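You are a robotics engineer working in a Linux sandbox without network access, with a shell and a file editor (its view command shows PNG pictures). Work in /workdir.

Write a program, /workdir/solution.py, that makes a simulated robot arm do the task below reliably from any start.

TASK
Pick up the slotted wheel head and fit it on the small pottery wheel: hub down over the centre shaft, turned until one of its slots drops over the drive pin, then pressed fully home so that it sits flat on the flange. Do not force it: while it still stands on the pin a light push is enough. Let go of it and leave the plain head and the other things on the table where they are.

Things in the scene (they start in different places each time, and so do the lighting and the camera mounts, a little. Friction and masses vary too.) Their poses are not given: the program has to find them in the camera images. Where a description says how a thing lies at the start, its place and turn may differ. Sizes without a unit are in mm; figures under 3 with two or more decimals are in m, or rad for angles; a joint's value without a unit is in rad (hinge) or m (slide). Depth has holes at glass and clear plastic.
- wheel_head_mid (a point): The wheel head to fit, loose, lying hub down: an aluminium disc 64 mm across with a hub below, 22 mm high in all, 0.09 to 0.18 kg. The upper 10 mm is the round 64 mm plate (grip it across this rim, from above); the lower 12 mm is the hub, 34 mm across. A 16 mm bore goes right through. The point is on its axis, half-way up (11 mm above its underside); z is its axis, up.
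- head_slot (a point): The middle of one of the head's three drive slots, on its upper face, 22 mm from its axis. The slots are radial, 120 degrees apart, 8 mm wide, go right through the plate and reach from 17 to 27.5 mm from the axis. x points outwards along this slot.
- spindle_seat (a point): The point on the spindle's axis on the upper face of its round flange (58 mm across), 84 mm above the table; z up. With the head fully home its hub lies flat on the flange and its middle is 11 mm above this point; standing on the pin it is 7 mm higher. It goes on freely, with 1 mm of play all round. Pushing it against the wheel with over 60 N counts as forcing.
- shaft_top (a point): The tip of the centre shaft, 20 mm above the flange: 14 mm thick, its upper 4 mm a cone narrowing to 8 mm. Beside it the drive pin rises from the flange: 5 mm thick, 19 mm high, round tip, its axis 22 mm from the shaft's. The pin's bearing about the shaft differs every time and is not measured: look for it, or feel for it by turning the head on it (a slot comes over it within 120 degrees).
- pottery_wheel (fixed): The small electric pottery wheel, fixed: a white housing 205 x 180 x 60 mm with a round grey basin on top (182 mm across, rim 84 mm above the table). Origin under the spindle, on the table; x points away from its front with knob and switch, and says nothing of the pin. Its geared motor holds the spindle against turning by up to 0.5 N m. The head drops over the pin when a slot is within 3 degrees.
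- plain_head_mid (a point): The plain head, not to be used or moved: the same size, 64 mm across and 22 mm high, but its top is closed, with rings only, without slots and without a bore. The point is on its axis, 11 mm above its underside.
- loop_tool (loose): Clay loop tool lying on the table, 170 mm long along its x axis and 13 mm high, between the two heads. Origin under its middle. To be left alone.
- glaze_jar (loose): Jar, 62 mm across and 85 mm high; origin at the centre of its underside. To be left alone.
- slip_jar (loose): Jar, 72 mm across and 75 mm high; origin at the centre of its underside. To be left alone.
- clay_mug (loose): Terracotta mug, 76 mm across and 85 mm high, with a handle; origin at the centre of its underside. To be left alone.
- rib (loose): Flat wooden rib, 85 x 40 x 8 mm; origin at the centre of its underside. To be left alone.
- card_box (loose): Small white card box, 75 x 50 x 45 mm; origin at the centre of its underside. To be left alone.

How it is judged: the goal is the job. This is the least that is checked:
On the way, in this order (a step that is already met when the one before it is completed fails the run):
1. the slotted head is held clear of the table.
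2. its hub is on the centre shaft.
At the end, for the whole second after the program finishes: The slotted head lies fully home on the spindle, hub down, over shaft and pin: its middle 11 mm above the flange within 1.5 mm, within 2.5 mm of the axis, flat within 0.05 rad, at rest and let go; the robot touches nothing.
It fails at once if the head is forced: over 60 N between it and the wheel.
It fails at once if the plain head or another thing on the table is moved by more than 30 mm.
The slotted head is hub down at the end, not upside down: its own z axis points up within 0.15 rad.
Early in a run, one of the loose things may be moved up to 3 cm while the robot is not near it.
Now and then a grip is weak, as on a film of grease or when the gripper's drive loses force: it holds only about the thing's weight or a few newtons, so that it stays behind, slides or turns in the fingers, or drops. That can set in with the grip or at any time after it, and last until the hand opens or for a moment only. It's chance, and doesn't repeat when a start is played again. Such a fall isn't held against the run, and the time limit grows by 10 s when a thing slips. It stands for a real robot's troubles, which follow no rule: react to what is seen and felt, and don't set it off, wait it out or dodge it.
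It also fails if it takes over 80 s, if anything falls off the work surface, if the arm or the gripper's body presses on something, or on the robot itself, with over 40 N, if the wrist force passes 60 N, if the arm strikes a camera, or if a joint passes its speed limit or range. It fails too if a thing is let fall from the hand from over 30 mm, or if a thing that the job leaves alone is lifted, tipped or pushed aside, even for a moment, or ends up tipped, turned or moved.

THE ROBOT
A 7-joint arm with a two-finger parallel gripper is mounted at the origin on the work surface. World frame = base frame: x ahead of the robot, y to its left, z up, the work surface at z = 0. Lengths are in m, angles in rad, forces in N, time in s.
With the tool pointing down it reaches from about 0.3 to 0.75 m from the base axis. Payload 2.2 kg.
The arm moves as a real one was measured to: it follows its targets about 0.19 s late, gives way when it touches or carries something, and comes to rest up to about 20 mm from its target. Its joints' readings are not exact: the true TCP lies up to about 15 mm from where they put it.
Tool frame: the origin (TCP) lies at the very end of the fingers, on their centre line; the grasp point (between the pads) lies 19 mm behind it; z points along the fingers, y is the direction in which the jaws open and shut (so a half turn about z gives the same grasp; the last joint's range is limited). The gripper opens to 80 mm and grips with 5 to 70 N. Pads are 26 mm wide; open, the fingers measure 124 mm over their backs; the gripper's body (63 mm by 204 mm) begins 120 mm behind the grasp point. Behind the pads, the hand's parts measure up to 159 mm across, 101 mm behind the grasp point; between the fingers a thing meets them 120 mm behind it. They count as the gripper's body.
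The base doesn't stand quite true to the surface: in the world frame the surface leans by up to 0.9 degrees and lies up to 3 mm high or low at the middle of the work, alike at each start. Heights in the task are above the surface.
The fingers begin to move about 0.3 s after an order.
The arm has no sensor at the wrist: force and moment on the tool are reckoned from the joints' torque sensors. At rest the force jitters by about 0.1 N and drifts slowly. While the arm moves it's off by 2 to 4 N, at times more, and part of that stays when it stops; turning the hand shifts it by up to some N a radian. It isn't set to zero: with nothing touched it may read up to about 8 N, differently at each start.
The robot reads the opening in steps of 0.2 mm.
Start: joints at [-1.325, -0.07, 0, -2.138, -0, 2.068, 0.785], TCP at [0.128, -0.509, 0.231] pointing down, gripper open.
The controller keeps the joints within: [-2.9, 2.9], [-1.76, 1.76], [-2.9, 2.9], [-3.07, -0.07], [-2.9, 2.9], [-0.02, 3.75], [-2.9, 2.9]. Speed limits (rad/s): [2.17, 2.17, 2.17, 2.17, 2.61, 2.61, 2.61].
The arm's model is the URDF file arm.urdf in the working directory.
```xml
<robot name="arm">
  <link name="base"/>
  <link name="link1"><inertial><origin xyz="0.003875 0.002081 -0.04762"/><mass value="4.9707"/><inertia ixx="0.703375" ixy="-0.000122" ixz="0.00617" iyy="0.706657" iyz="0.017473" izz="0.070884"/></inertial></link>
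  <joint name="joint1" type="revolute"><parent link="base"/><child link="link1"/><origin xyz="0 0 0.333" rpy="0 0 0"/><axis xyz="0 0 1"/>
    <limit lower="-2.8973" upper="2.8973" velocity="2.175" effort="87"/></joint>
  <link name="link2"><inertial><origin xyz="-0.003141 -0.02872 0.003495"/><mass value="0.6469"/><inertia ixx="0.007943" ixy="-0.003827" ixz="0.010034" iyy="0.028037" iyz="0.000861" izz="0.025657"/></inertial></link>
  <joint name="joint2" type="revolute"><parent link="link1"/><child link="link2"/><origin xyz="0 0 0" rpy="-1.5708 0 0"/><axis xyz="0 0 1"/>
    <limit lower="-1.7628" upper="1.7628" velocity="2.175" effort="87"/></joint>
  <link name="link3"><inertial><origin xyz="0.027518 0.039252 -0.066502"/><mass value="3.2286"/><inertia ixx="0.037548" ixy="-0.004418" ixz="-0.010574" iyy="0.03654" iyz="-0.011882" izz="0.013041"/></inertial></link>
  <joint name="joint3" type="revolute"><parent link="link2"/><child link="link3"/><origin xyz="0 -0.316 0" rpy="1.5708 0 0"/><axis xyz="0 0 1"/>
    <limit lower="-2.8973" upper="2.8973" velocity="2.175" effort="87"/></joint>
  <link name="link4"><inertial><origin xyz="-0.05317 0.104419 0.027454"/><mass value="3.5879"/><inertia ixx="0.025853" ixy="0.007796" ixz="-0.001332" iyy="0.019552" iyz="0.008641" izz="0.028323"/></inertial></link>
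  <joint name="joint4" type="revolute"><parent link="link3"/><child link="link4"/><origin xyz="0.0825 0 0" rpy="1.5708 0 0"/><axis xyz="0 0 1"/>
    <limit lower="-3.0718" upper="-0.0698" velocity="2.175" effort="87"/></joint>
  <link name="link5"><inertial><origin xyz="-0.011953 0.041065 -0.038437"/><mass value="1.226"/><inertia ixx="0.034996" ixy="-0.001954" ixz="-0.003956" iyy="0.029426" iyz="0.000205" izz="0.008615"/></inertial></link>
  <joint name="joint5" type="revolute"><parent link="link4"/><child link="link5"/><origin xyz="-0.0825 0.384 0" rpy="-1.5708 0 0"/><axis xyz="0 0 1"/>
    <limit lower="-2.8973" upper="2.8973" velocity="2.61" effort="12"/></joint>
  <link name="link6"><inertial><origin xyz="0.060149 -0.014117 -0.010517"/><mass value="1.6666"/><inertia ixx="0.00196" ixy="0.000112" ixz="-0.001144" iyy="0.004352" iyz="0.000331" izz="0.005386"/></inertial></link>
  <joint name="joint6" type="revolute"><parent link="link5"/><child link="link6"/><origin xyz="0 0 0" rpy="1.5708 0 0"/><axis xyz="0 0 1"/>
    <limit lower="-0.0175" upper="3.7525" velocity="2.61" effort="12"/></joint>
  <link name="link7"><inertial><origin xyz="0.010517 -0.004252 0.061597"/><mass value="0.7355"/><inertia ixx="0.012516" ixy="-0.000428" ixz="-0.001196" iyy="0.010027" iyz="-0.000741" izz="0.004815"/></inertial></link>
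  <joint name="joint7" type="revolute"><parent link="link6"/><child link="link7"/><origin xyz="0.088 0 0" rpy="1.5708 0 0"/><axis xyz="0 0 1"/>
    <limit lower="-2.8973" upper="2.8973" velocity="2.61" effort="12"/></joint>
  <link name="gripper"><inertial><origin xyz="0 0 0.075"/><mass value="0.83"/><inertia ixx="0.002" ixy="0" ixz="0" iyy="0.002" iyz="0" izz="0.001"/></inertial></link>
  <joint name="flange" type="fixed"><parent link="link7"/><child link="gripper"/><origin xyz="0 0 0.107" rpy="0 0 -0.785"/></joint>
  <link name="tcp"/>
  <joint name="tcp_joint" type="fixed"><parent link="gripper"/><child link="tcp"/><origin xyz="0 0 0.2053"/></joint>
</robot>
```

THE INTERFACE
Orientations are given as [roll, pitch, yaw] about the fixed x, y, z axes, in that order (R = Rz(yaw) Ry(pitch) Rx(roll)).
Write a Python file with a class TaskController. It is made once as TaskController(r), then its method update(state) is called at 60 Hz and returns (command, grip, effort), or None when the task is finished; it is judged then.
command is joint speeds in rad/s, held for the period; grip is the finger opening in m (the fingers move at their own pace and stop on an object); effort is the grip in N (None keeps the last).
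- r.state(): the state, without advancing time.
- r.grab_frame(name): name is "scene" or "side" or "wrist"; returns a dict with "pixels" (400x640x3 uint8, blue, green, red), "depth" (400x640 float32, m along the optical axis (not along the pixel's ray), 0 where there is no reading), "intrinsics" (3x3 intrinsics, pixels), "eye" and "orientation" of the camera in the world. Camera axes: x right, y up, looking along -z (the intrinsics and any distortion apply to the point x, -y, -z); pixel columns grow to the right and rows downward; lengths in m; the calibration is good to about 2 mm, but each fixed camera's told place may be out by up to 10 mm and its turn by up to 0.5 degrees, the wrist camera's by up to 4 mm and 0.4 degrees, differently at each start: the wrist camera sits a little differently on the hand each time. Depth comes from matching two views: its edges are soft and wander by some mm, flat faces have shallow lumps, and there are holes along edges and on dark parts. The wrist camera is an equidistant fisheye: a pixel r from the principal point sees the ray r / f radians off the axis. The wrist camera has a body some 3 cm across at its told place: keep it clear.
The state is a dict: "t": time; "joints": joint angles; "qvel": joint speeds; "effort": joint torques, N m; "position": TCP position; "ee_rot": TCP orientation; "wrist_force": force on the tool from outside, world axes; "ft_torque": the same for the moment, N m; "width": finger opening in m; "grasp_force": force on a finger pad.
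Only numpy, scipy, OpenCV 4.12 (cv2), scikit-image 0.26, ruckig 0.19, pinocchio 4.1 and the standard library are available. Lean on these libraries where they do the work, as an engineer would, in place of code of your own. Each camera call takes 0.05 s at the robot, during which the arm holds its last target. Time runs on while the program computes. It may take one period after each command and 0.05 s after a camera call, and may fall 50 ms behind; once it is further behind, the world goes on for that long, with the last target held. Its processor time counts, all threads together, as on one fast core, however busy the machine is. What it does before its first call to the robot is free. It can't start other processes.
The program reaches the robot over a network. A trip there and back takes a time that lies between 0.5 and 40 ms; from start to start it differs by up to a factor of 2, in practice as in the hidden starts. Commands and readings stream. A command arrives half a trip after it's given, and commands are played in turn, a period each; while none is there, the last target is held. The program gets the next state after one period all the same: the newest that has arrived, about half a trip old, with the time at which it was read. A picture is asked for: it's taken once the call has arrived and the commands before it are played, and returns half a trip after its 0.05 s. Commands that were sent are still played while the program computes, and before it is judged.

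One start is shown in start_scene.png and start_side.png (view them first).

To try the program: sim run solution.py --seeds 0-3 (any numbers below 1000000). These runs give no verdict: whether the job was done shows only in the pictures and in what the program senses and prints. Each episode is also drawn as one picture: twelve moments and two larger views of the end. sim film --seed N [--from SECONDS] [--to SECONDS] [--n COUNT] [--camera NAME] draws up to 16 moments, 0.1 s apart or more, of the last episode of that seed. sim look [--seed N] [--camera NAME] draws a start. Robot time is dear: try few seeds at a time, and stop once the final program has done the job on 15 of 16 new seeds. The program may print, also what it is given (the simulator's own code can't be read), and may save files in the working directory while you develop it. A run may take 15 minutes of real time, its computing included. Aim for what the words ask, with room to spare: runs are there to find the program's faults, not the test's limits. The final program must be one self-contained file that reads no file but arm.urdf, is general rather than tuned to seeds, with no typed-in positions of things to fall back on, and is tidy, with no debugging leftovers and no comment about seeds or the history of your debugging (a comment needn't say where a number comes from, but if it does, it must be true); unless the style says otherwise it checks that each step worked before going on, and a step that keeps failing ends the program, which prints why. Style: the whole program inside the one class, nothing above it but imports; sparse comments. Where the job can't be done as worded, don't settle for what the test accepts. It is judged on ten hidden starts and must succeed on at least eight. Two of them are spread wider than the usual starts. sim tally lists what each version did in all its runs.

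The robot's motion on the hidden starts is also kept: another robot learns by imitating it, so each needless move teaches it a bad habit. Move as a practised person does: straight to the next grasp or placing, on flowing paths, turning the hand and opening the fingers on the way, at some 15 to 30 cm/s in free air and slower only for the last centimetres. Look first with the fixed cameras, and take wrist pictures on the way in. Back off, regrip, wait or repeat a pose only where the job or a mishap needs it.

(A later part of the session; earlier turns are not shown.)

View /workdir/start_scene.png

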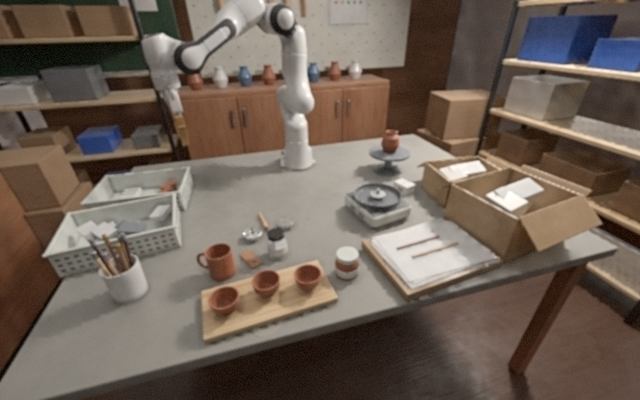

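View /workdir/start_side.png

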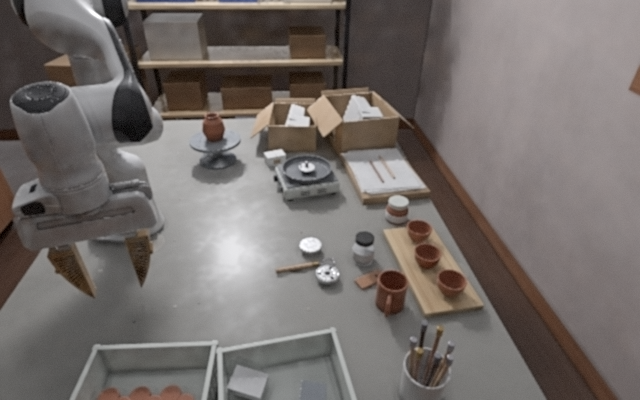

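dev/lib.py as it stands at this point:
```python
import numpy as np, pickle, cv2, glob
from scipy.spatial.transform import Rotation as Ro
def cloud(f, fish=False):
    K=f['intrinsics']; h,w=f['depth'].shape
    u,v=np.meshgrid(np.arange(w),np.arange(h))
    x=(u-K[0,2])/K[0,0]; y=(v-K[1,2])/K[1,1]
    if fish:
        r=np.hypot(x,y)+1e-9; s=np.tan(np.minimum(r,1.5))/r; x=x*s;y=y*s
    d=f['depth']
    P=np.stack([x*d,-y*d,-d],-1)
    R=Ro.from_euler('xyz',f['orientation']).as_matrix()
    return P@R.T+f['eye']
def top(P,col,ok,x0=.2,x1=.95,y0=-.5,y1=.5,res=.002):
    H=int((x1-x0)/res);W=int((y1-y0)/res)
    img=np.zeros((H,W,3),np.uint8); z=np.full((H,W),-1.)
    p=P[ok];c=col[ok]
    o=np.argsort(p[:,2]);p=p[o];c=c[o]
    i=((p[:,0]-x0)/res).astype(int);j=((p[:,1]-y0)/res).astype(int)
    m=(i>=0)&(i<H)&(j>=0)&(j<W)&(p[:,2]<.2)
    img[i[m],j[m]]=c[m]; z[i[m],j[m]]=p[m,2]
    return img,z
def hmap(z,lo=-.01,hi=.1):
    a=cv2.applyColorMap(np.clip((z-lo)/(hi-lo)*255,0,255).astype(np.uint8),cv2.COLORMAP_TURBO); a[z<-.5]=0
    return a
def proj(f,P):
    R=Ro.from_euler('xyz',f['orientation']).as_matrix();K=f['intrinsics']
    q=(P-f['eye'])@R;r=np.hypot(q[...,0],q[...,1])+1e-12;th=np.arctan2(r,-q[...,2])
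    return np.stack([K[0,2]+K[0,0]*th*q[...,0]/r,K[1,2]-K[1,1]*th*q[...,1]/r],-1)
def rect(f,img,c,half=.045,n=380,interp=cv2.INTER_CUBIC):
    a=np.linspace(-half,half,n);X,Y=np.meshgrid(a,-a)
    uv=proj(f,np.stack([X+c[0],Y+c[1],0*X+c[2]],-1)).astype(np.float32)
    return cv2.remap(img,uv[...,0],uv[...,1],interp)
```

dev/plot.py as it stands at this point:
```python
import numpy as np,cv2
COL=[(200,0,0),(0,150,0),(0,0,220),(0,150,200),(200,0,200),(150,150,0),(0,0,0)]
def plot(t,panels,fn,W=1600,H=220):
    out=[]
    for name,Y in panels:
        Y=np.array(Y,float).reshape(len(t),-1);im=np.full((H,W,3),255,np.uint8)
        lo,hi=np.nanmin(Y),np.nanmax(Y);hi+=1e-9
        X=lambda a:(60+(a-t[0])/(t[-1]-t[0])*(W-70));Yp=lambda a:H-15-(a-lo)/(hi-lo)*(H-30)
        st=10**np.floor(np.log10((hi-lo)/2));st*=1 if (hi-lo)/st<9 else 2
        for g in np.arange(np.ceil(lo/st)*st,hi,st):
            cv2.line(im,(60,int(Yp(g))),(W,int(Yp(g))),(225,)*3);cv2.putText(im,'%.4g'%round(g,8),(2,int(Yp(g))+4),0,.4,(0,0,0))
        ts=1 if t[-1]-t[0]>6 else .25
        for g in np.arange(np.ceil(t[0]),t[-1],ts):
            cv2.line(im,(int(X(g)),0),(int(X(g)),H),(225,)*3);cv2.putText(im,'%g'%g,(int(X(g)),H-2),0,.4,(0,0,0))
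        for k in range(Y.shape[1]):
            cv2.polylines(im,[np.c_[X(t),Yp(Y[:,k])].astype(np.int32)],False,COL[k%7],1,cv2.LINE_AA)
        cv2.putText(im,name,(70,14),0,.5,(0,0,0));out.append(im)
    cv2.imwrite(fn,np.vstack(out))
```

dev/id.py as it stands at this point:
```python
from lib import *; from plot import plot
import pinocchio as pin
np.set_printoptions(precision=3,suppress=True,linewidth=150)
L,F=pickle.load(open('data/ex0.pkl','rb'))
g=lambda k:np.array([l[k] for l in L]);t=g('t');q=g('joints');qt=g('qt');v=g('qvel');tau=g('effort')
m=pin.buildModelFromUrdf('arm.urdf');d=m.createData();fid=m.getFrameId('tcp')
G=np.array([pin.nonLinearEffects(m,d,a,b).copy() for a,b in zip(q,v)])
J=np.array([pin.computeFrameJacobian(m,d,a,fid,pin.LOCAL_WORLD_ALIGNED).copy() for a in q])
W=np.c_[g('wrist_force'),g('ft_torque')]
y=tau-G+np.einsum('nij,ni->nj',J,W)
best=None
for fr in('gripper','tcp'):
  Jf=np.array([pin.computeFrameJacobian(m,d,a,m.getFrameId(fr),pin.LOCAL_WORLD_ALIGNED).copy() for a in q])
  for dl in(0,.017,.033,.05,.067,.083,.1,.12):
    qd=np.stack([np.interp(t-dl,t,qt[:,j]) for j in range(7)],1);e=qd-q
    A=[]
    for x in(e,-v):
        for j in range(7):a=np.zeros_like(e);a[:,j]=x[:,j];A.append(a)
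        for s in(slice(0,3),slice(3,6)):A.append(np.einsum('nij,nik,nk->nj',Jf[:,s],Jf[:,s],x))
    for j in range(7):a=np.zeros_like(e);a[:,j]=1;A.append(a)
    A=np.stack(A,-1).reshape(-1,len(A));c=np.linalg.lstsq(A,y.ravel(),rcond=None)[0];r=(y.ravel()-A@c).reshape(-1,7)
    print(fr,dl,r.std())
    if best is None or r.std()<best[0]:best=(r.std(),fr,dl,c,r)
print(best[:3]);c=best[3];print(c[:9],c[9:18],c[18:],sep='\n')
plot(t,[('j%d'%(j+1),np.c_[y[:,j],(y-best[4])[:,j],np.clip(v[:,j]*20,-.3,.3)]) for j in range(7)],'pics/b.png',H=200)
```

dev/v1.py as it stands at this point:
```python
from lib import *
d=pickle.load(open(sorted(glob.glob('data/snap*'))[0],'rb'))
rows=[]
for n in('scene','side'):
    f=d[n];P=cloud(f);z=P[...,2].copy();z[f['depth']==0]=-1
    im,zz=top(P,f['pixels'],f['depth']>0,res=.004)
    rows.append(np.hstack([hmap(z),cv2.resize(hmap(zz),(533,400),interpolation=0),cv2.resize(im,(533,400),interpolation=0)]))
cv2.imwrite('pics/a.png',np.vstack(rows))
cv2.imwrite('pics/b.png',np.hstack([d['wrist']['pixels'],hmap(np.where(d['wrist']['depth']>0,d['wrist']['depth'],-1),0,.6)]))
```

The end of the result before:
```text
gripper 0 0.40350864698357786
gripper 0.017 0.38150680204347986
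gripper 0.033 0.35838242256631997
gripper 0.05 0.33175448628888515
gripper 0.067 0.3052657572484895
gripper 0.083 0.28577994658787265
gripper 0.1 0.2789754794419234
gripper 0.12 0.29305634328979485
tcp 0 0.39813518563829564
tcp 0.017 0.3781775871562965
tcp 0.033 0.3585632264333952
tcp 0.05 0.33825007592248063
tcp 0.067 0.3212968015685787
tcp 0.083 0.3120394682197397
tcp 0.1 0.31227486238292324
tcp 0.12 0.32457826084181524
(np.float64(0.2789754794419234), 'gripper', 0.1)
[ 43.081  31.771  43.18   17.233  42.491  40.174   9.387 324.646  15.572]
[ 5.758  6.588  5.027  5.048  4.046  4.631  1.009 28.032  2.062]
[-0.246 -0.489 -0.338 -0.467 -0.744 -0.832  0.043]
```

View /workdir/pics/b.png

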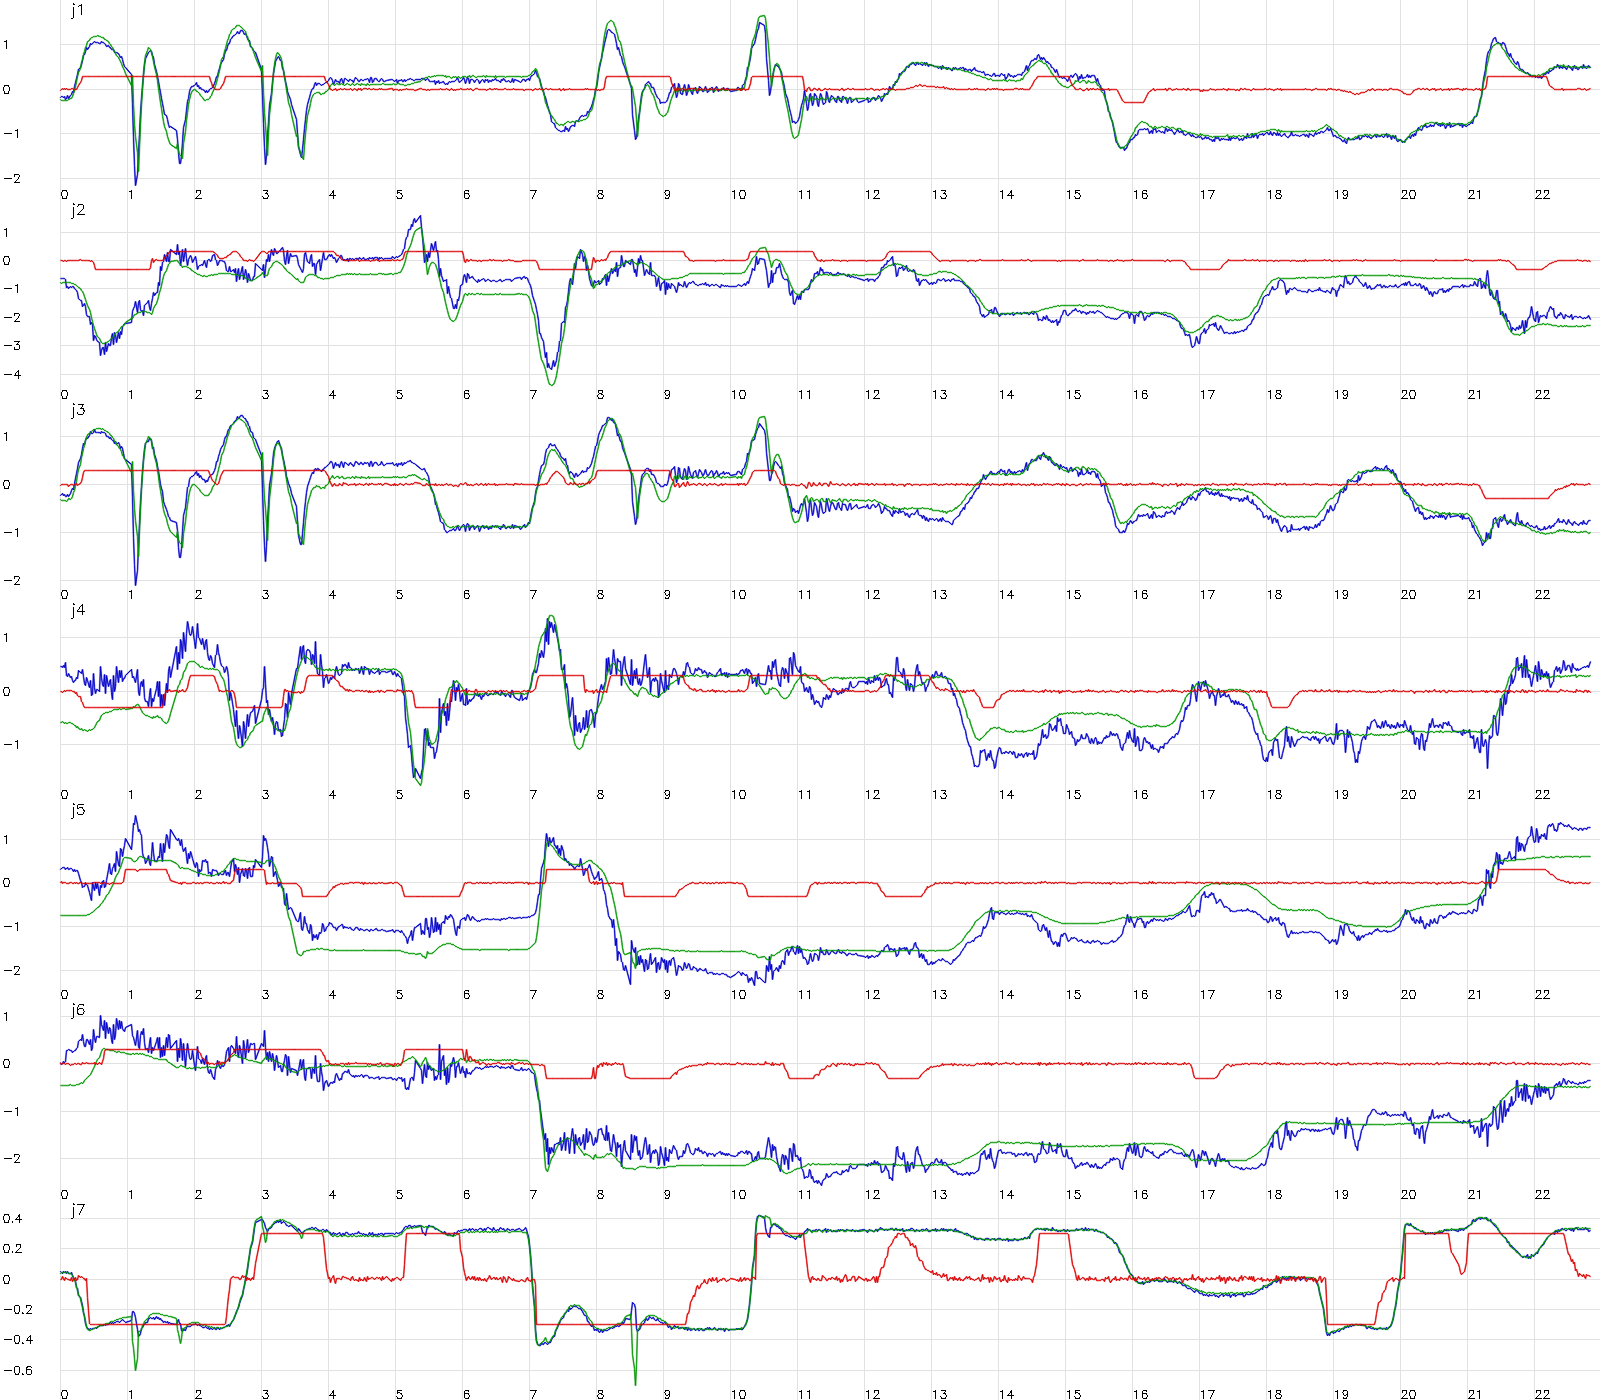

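```bash
cd /workdir; cat > dev/id.py <<'E'
from lib import *; from plot import plot
import pinocchio as pin
from scipy.signal import lfilter,savgol_filter
np.set_printoptions(precision=3,suppress=True,linewidth=150)
L,F=pickle.load(open('data/ex0.pkl','rb'))
g=lambda k:np.array([l[k] for l in L]);t=g('t');q=g('joints');qt=g('qt');v=g('qvel');tau=g('effort')
m=pin.buildModelFromUrdf('arm.urdf');d=m.createData();fid=m.getFrameId('gripper')
G=np.array([pin.nonLinearEffects(m,d,a,b).copy() for a,b in zip(q,v)])
J=np.array([pin.computeFrameJacobian(m,d,a,fid,pin.LOCAL_WORLD_ALIGNED).copy() for a in q])
W=np.c_[g('wrist_force'),g('ft_torque')]
y=tau-G+np.einsum('nij,ni->nj',J,W)
best=None;T=np.arange(0,t[-1],.001)
i=np.clip(np.searchsorted(t,T,'right')-1,0,None);u=np.clip((T-t[i])*60,0,1)[:,None];Q=qt[np.maximum(i-1,0)]*(1-u)+qt[i]*u
for tf in(.001,.02,.04,.06,.08):
  a=.001/tf;Qf=lfilter([a],[1,a-1],Q-Q[0],axis=0)+Q[0]
  for dl in(0,.01,.02,.03,.04,.05,.06,.07,.08,.09):
    qd=np.stack([np.interp(t-dl,T,Qf[:,j]) for j in range(7)],1);e=qd-q
    A=[]
    for x in(e,-v):
        for j in range(7):a=np.zeros_like(e);a[:,j]=x[:,j];A.append(a)
        for s in(slice(0,3),slice(3,6)):A.append(np.einsum('nij,nik,nk->nj',J[:,s],J[:,s],x))
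    for j in range(7):a=np.zeros_like(e);a[:,j]=1;A.append(a)
    A=np.stack(A,-1).reshape(-1,len(A));c=np.linalg.lstsq(A,y.ravel(),rcond=None)[0];r=(y.ravel()-A@c).reshape(-1,7)
    print('%.3f'%r.std(),end=' ')
    if best is None or r.std()<best[0]:best=(r.std(),tf,dl,c,r)
  print()
print(best[:3]);c=best[3];print(c[:9],c[9:18],c[18:],sep='\n')
acc=np.gradient(savgol_filter(v,5,2,axis=0),t,axis=0)
Ma=np.array([pin.crba(m,d,a)@b for a,b in zip(q,acc)])
u=y-best[4]-c[18:]
for j in range(7):
    k=abs(v[:,j])>.01;A=np.c_[np.sign(v[k,j]),v[k,j],acc[k,j],np.ones(k.sum())];b=(u-Ma)[k,j];cc=np.linalg.lstsq(A,b,rcond=None)[0];print(j+1,'coul,visc,arm,bias',cc,(A@cc-b).std())
plot(t,[('j%d'%(j+1),np.c_[y[:,j],(y-best[4])[:,j],np.clip(v[:,j]*20,-.3,.3),(u-Ma)[:,j]]) for j in range(7)],'pics/b.png',H=200)
E
python dev/id.py
```

View /workdir/pics/b.png

```text
0.286 0.269 0.249 0.227 0.203 0.175 0.146 0.119 0.102 0.102 
0.252 0.230 0.207 0.181 0.153 0.126 0.104 0.096 0.107 0.131 
0.214 0.191 0.166 0.140 0.116 0.099 0.096 0.109 0.133 0.160 
0.183 0.160 0.137 0.117 0.103 0.100 0.111 0.131 0.155 0.180 
0.161 0.141 0.124 0.112 0.109 0.116 0.131 0.151 0.172 0.193 
(np.float64(0.09609342926324753), 0.04, 0.06)
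[ 40.296  34.101  50.018  24.2    36.834  27.441  10.009 360.556  14.531]
[ 4.284  6.52   5.879  5.035  3.108  2.101  0.893 27.141  1.72 ]
[-0.248 -0.623 -0.071  0.417 -0.085  0.075  0.041]
1 coul,visc,arm,bias [ 0.68  -0.292 -0.525 -0.105] 0.35751055981903224
2 coul,visc,arm,bias [ 0.976 -0.19  -0.211 -0.916] 0.17626613862162613
3 coul,visc,arm,bias [ 0.706 -1.757 -0.836 -0.046] 0.2590975936149959
4 coul,visc,arm,bias [ 0.644 -0.613 -0.177  0.296] 0.15713932940058498
5 coul,visc,arm,bias [ 0.904 -0.091  0.031  0.214] 0.051150827799089416
6 coul,visc,arm,bias [ 0.791 -0.099  0.054 -0.082] 0.03375797647429608
7 coul,visc,arm,bias [ 0.325 -0.058  0.003 -0.034] 0.040500895340662015
```

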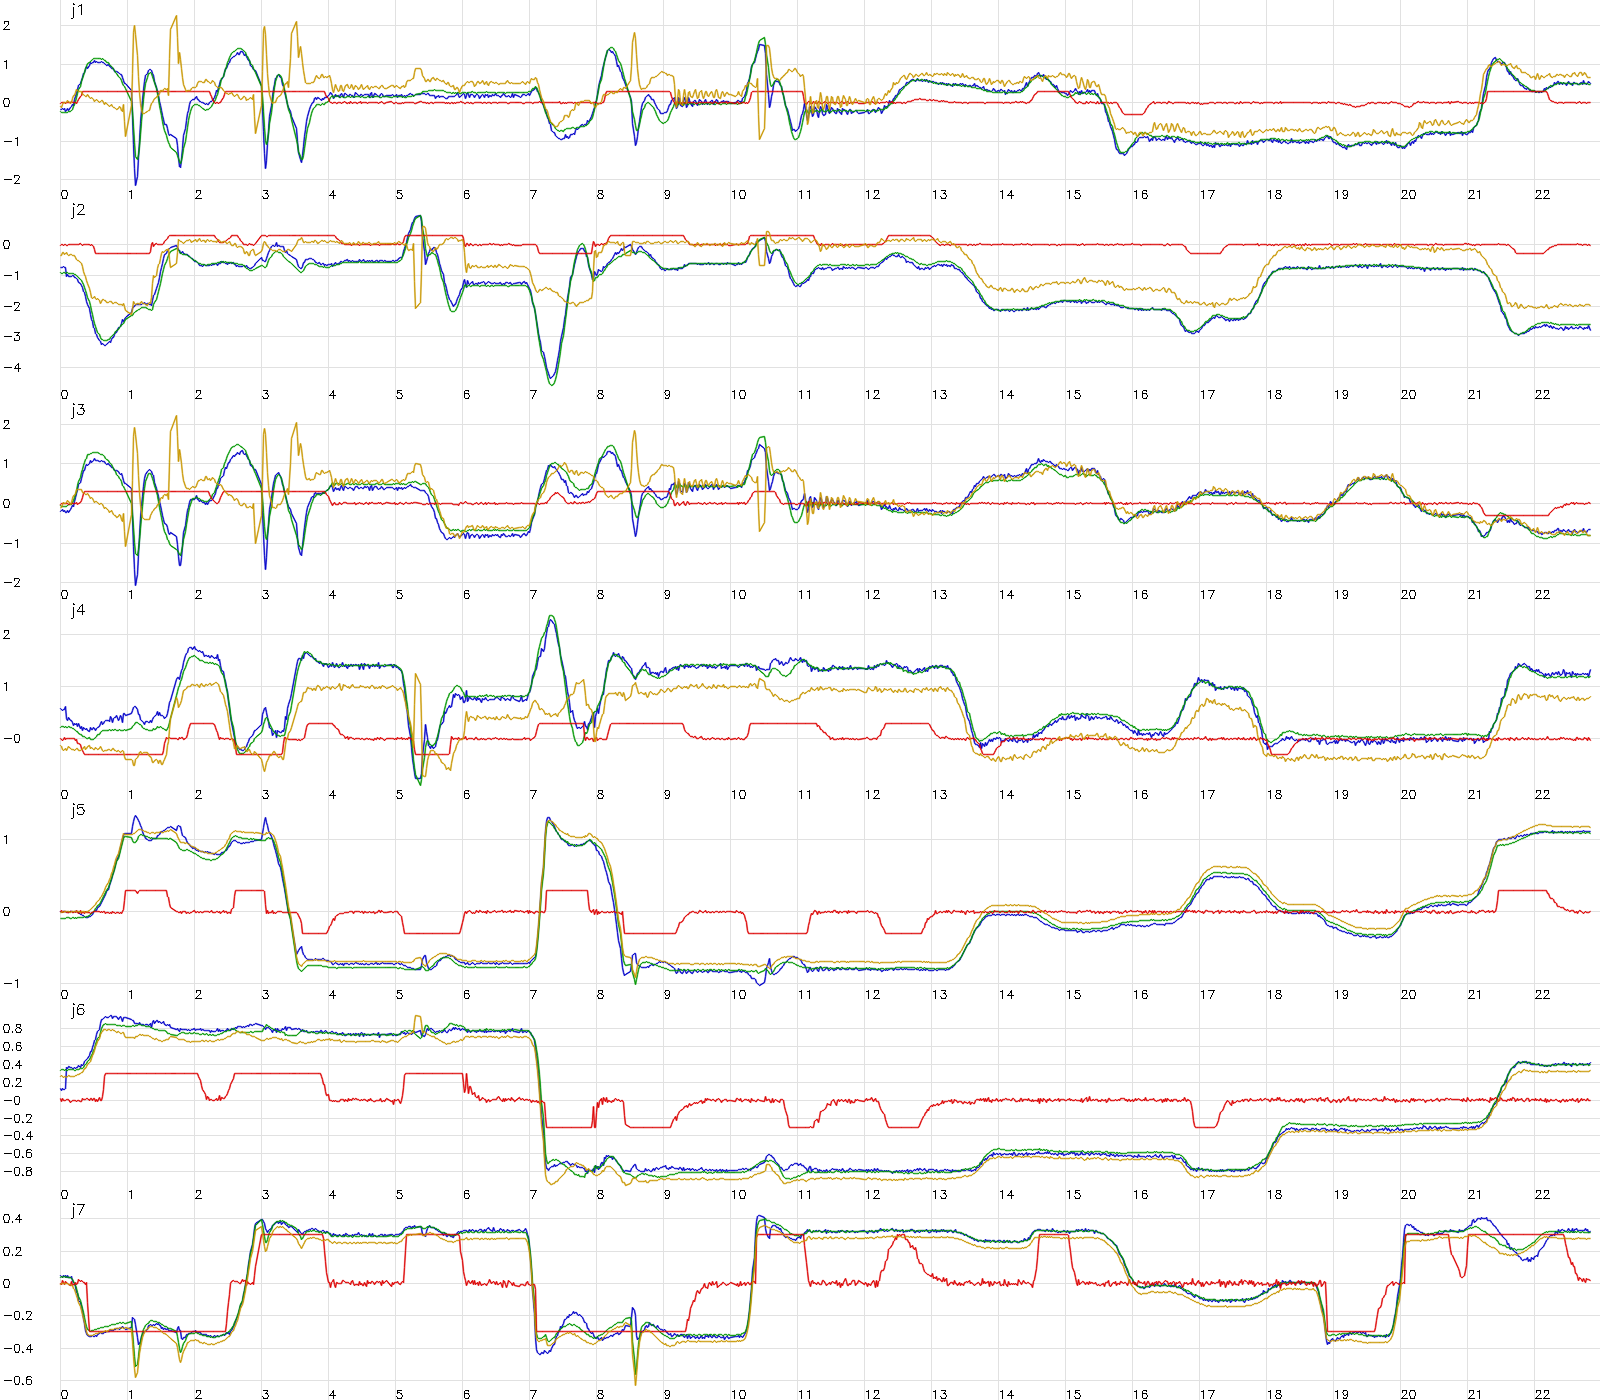

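```bash
cd /workdir; cat > dev/plant.py <<'E'
import numpy as np, pinocchio as pin
class Plant:
    H=1/300
    def __init__(s,q,f=(.6,1.,.75,.65,.9,.8,.33),b=(-.1,-.9,0,.3,.2,-.08,-.03),tf=.02,arm=.1,kx=400,dx=37):
        s.m=pin.buildModelFromUrdf('/workdir/arm.urdf');s.d=s.m.createData();s.fid=s.m.getFrameId('gripper')
        s.q=np.array(q,float);s.v=np.zeros(7);s.f=np.array(f);s.b=np.array(b);s.qf=s.q.copy();s.tf=tf;s.arm=arm;s.lam=np.zeros(7)
        s.Kq=np.diag([40,30,50,25,35,25,10.]);s.Dq=np.diag([4,6,5,5,3,2,1.]);s.Kx=np.array([kx]*3+[15]*3);s.Dx=np.array([dx]*3+[2]*3);s.n=0;s.ext=np.zeros(7)
    def step(s,qt):
        h=s.H;s.qf+=(qt-s.qf)*(1-np.exp(-h/s.tf))
        if s.n%5==0:
            J=pin.computeFrameJacobian(s.m,s.d,s.q,s.fid,pin.LOCAL_WORLD_ALIGNED)
            s.K=s.Kq+J.T*s.Kx@J;s.D=s.Dq+J.T*s.Dx@J
            s.A=np.linalg.inv(pin.crba(s.m,s.d,s.q)+s.arm*np.eye(7)+h*s.D)*h
        s.n+=1
        v=s.v+s.A@(s.K@(s.qf-s.q)-s.D@s.v-s.b+s.ext+s.lam);A=s.A;lam=s.lam;f=s.f
        for _ in range(3):
            for j in range(7):
                l=min(max(lam[j]-v[j]/A[j,j],-f[j]),f[j]);dl=l-lam[j]
                if dl: v+=A[j]*dl;lam[j]=l
        s.v=v;s.q=s.q+h*v
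E
cat > dev/fit.py <<'E'
from lib import *; from plot import plot; from plant import *
from scipy.optimize import least_squares
from multiprocessing import Pool
np.set_printoptions(precision=3,suppress=True,linewidth=150)
L,F=pickle.load(open('data/ex0.pkl','rb'))
g=lambda k:np.array([l[k] for l in L]);t=g('t');q=g('joints');qt=g('qt')
T=np.arange(0,t[-1],Plant.H)
def sim(p):
    P=Plant(q[0],p[:7],p[7:14],p[14],p[16],p[17]*400,p[18]*37);Td=np.maximum(T-p[15],0)
    i=np.clip(np.searchsorted(t,Td,'right')-1,0,None);u=np.clip((Td-t[i])*60,0,1)[:,None];Q=qt[np.maximum(i-1,0)]*(1-u)+qt[i]*u
    o=[]
    for a in Q:o.append(P.q);P.step(a)
    o=np.array(o);return np.stack([np.interp(t,T,o[:,j]) for j in range(7)],1)
def res(p):return (sim(p)-q).ravel()
def jac(p):
    h=np.r_[[.02]*14,.003,.003,.02,.03,.03]
    with Pool(4) as pl:r=pl.map(res,[p]+[p+np.diag(h)[i] for i in range(len(p))])
    return np.stack([(a-r[0])/b for a,b in zip(r[1:],h)],1)
p=np.r_[.6,1.,.75,.65,.9,.8,.33,-.1,-.9,0,.3,.2,-.08,-.03,.02,.06,.1,1,1]
print(res(p).std());r=least_squares(res,p,jac,x_scale='jac',max_nfev=8,bounds=(np.r_[[-5]*14,.002,0,0,0,0],5));print(r.x,r.fun.std())
o=sim(r.x);plot(t,[('j%d'%(j+1),np.c_[(q-o)[:,j]]) for j in range(7)],'pics/b.png',H=150)
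E
OMP_NUM_THREADS=1 python dev/fit.py
cat > dev/v4.py <<'E'
from lib import *
L,F=pickle.load(open('data/ex0.pkl','rb'))
a=[]
for i,(u,v) in((4,(343,172)),(5,(343,172)),(10,(329,225)),(11,(325,225))):
    f=F[i];d=f['depth'][v-45:v+45,u-45:u+45];im=f['pixels'][v-45:v+45,u-45:u+45]
    z=cloud(f,True)[v-45:v+45,u-45:u+45,2];z[d==0]=-1;z0=.0247 if i<6 else .089
    im=cv2.resize(im,None,fx=5,fy=5,interpolation=cv2.INTER_CUBIC);zz=cv2.resize(z,None,fx=5,fy=5)
    h=hmap(cv2.resize(z,None,fx=5,fy=5,interpolation=0),z0-.025,z0+.025)
    for lv in(z0-.008,z0+.008):cv2.drawContours(im,cv2.findContours((zz>lv).astype(np.uint8),1,1)[0],-1,(0,0,255))
    a.append(np.vstack([im,h]))
cv2.imwrite('pics/a.png',np.hstack(a))
E
python dev/v4.py
```

View /workdir/pics/a.png

```text
0.0019567722403539267
[ 0.882  1.009  0.869  0.719  0.892  0.732  0.331 -0.132 -0.912  0.023  0.299  0.217 -0.062 -0.038  0.05   0.036  0.053  0.968  0.916] 0.0007640751699280658
```

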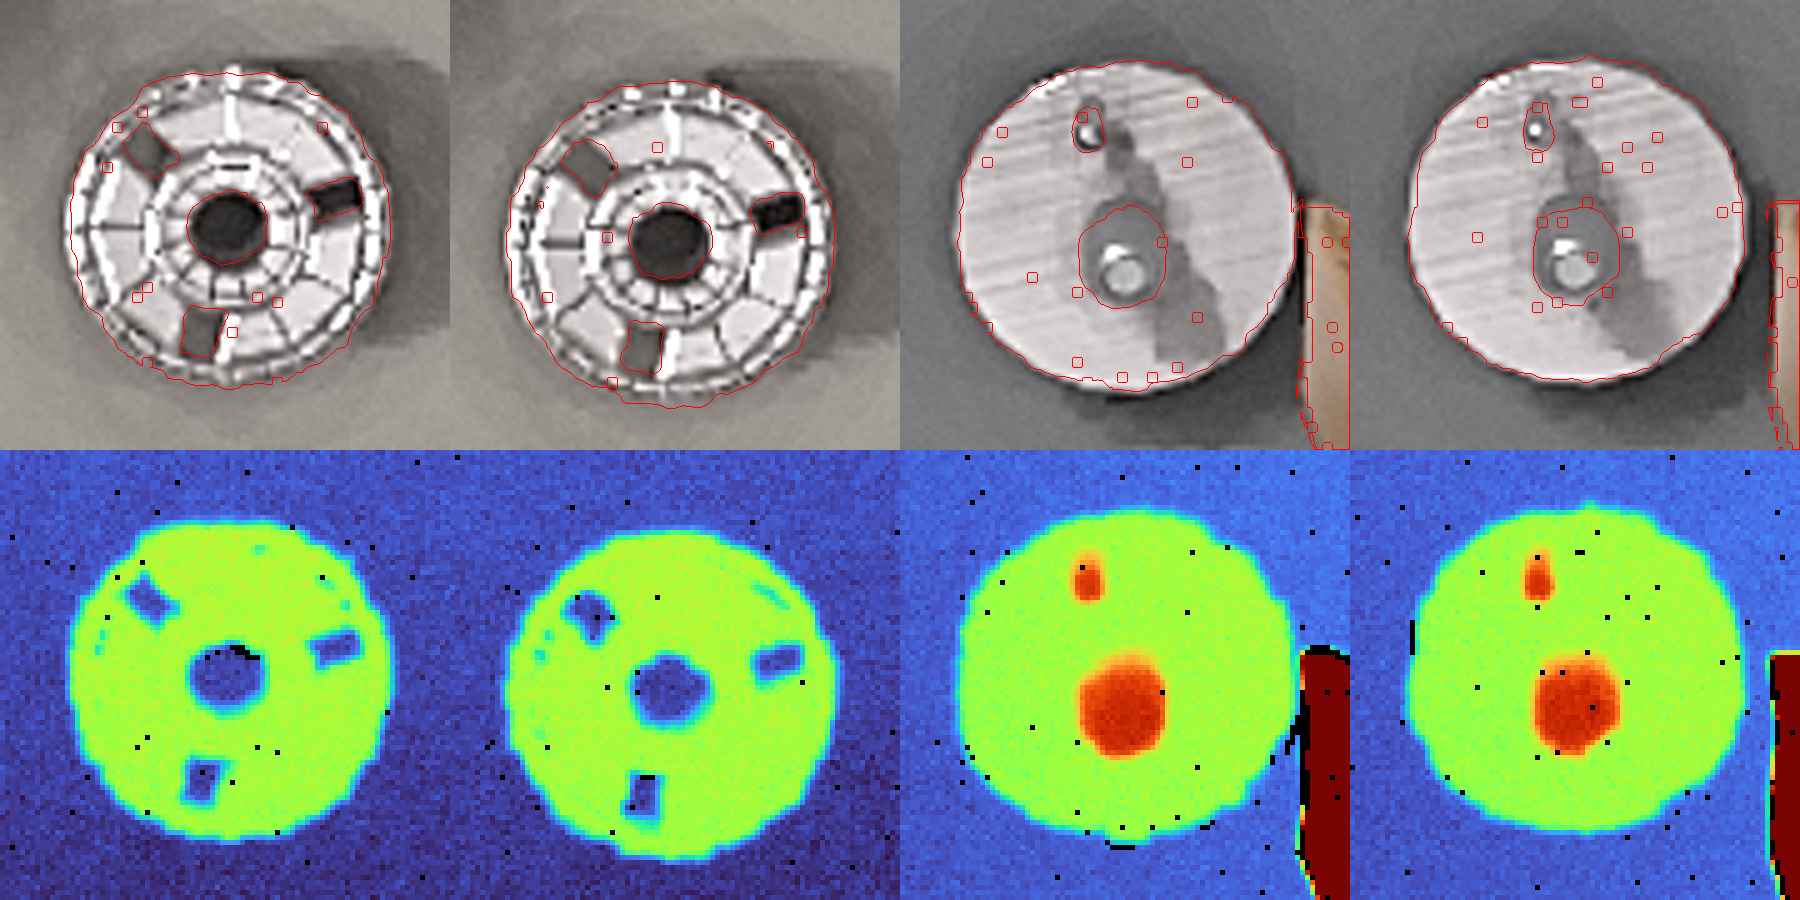

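```bash
cd /workdir; cat > dev/v5.py <<'E'
from lib import *
np.set_printoptions(precision=1,suppress=True,linewidth=150)
ims=[np.full((500,600,3),255,np.uint8) for _ in range(3)]
for k,fn in enumerate(sorted(glob.glob('data/snap*'))):
    d=pickle.load(open(fn,'rb'));f=d['wrist'];st=d['state'];f['depth']=cv2.medianBlur(f['depth'],3)
    p=Ro.from_euler('xyz',st['ee_rot']).inv().apply(cloud(f,True)[f['depth']>0]-st['position'])*1e3
    p=p[(abs(p[:,0])<30)&(abs(p[:,1])<70)&(p[:,2]<15)&(p[:,2]>-90)]
    o=[]
    for s in(1,-1):
        a=p[p[:,1]*s>0];tip=np.percentile(a[:,2],99.8);b=a[(a[:,2]>tip-45)&(a[:,2]<tip-10)]
        o.append([np.percentile(b[:,0],90),s*np.percentile(b[:,1]*s,15),tip])
    print(np.array(o).ravel(),np.mean(o,0))
    if k<2:
        for im,(i,j) in zip(ims,((1,2),(0,2),(1,0))):
            im[np.clip(p[:,j]*4+(400 if j==2 else 250),0,499).astype(int),np.clip(p[:,i]*4+300,0,599).astype(int)]=[(255,0,0),(0,0,255)][k]
L,F=pickle.load(open('data/ex0.pkl','rb'))
f=F[8];P=cloud(f,True);p=P[f['depth']>0]-[.5917,.1064,.0891];p[:,2]-=p[:,0]*.0226+p[:,1]*.002;r=np.hypot(p[:,0],p[:,1]);k=(r<.14)&(abs(p[:,2]+.02)<.045)
a=np.full((400,600,3),255,np.uint8);a[(150-p[k,2]*3800).astype(int),(r[k]*4000).astype(int)]=0
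for z in range(-60,30,10):cv2.putText(a,str(z),(570,int(150-z*3.8)),0,.4,(0,0,255))
for x in range(0,140,10):cv2.putText(a,str(x),(x*4,395),0,.4,(0,0,255))
f=F[2];z=cloud(f,True)[...,2]-cloud(f,True)[...,0]*.0217+cloud(f,True)[...,1]*.006+.0092;z[f['depth']==0]=-1
cv2.imwrite('pics/a.png',np.vstack([np.hstack(ims),np.hstack([a,hmap(z,-.005,.02)[:,40:],f['pixels'][:,40:]])]))
E
python dev/v5.py
```

View /workdir/pics/a.png

```text
[ 10.7  41.2   6.7  10.6 -38.6   1.9] [10.6  1.3  4.3]
[ 11.6  36.9   5.9  11.1 -42.4  -3.8] [11.4 -2.8  1.1]
[ 15.6  41.2  -0.9  15.8 -39.    7.2] [15.7  1.1  3.1]
[ 10.   40.4   3.1  10.  -39.1   4.5] [10.   0.7  3.8]
[ 13.9  40.    0.7  13.5 -39.8  -1.3] [13.7  0.1 -0.3]
[ 12.8  40.1   4.9  12.9 -40.1   2.3] [12.9  0.   3.6]
[ 12.9  41.    6.5  12.4 -38.5   7.3] [12.7  1.2  6.9]
[ 12.7  38.8   3.1  12.2 -40.9  -0.9] [12.5 -1.1  1.1]
[ 12.1  38.6  -3.6  11.8 -41.1   7.9] [11.9 -1.3  2.2]
[ 13.   41.5   3.1  12.8 -38.5  11.4] [12.9  1.5  7.2]
```

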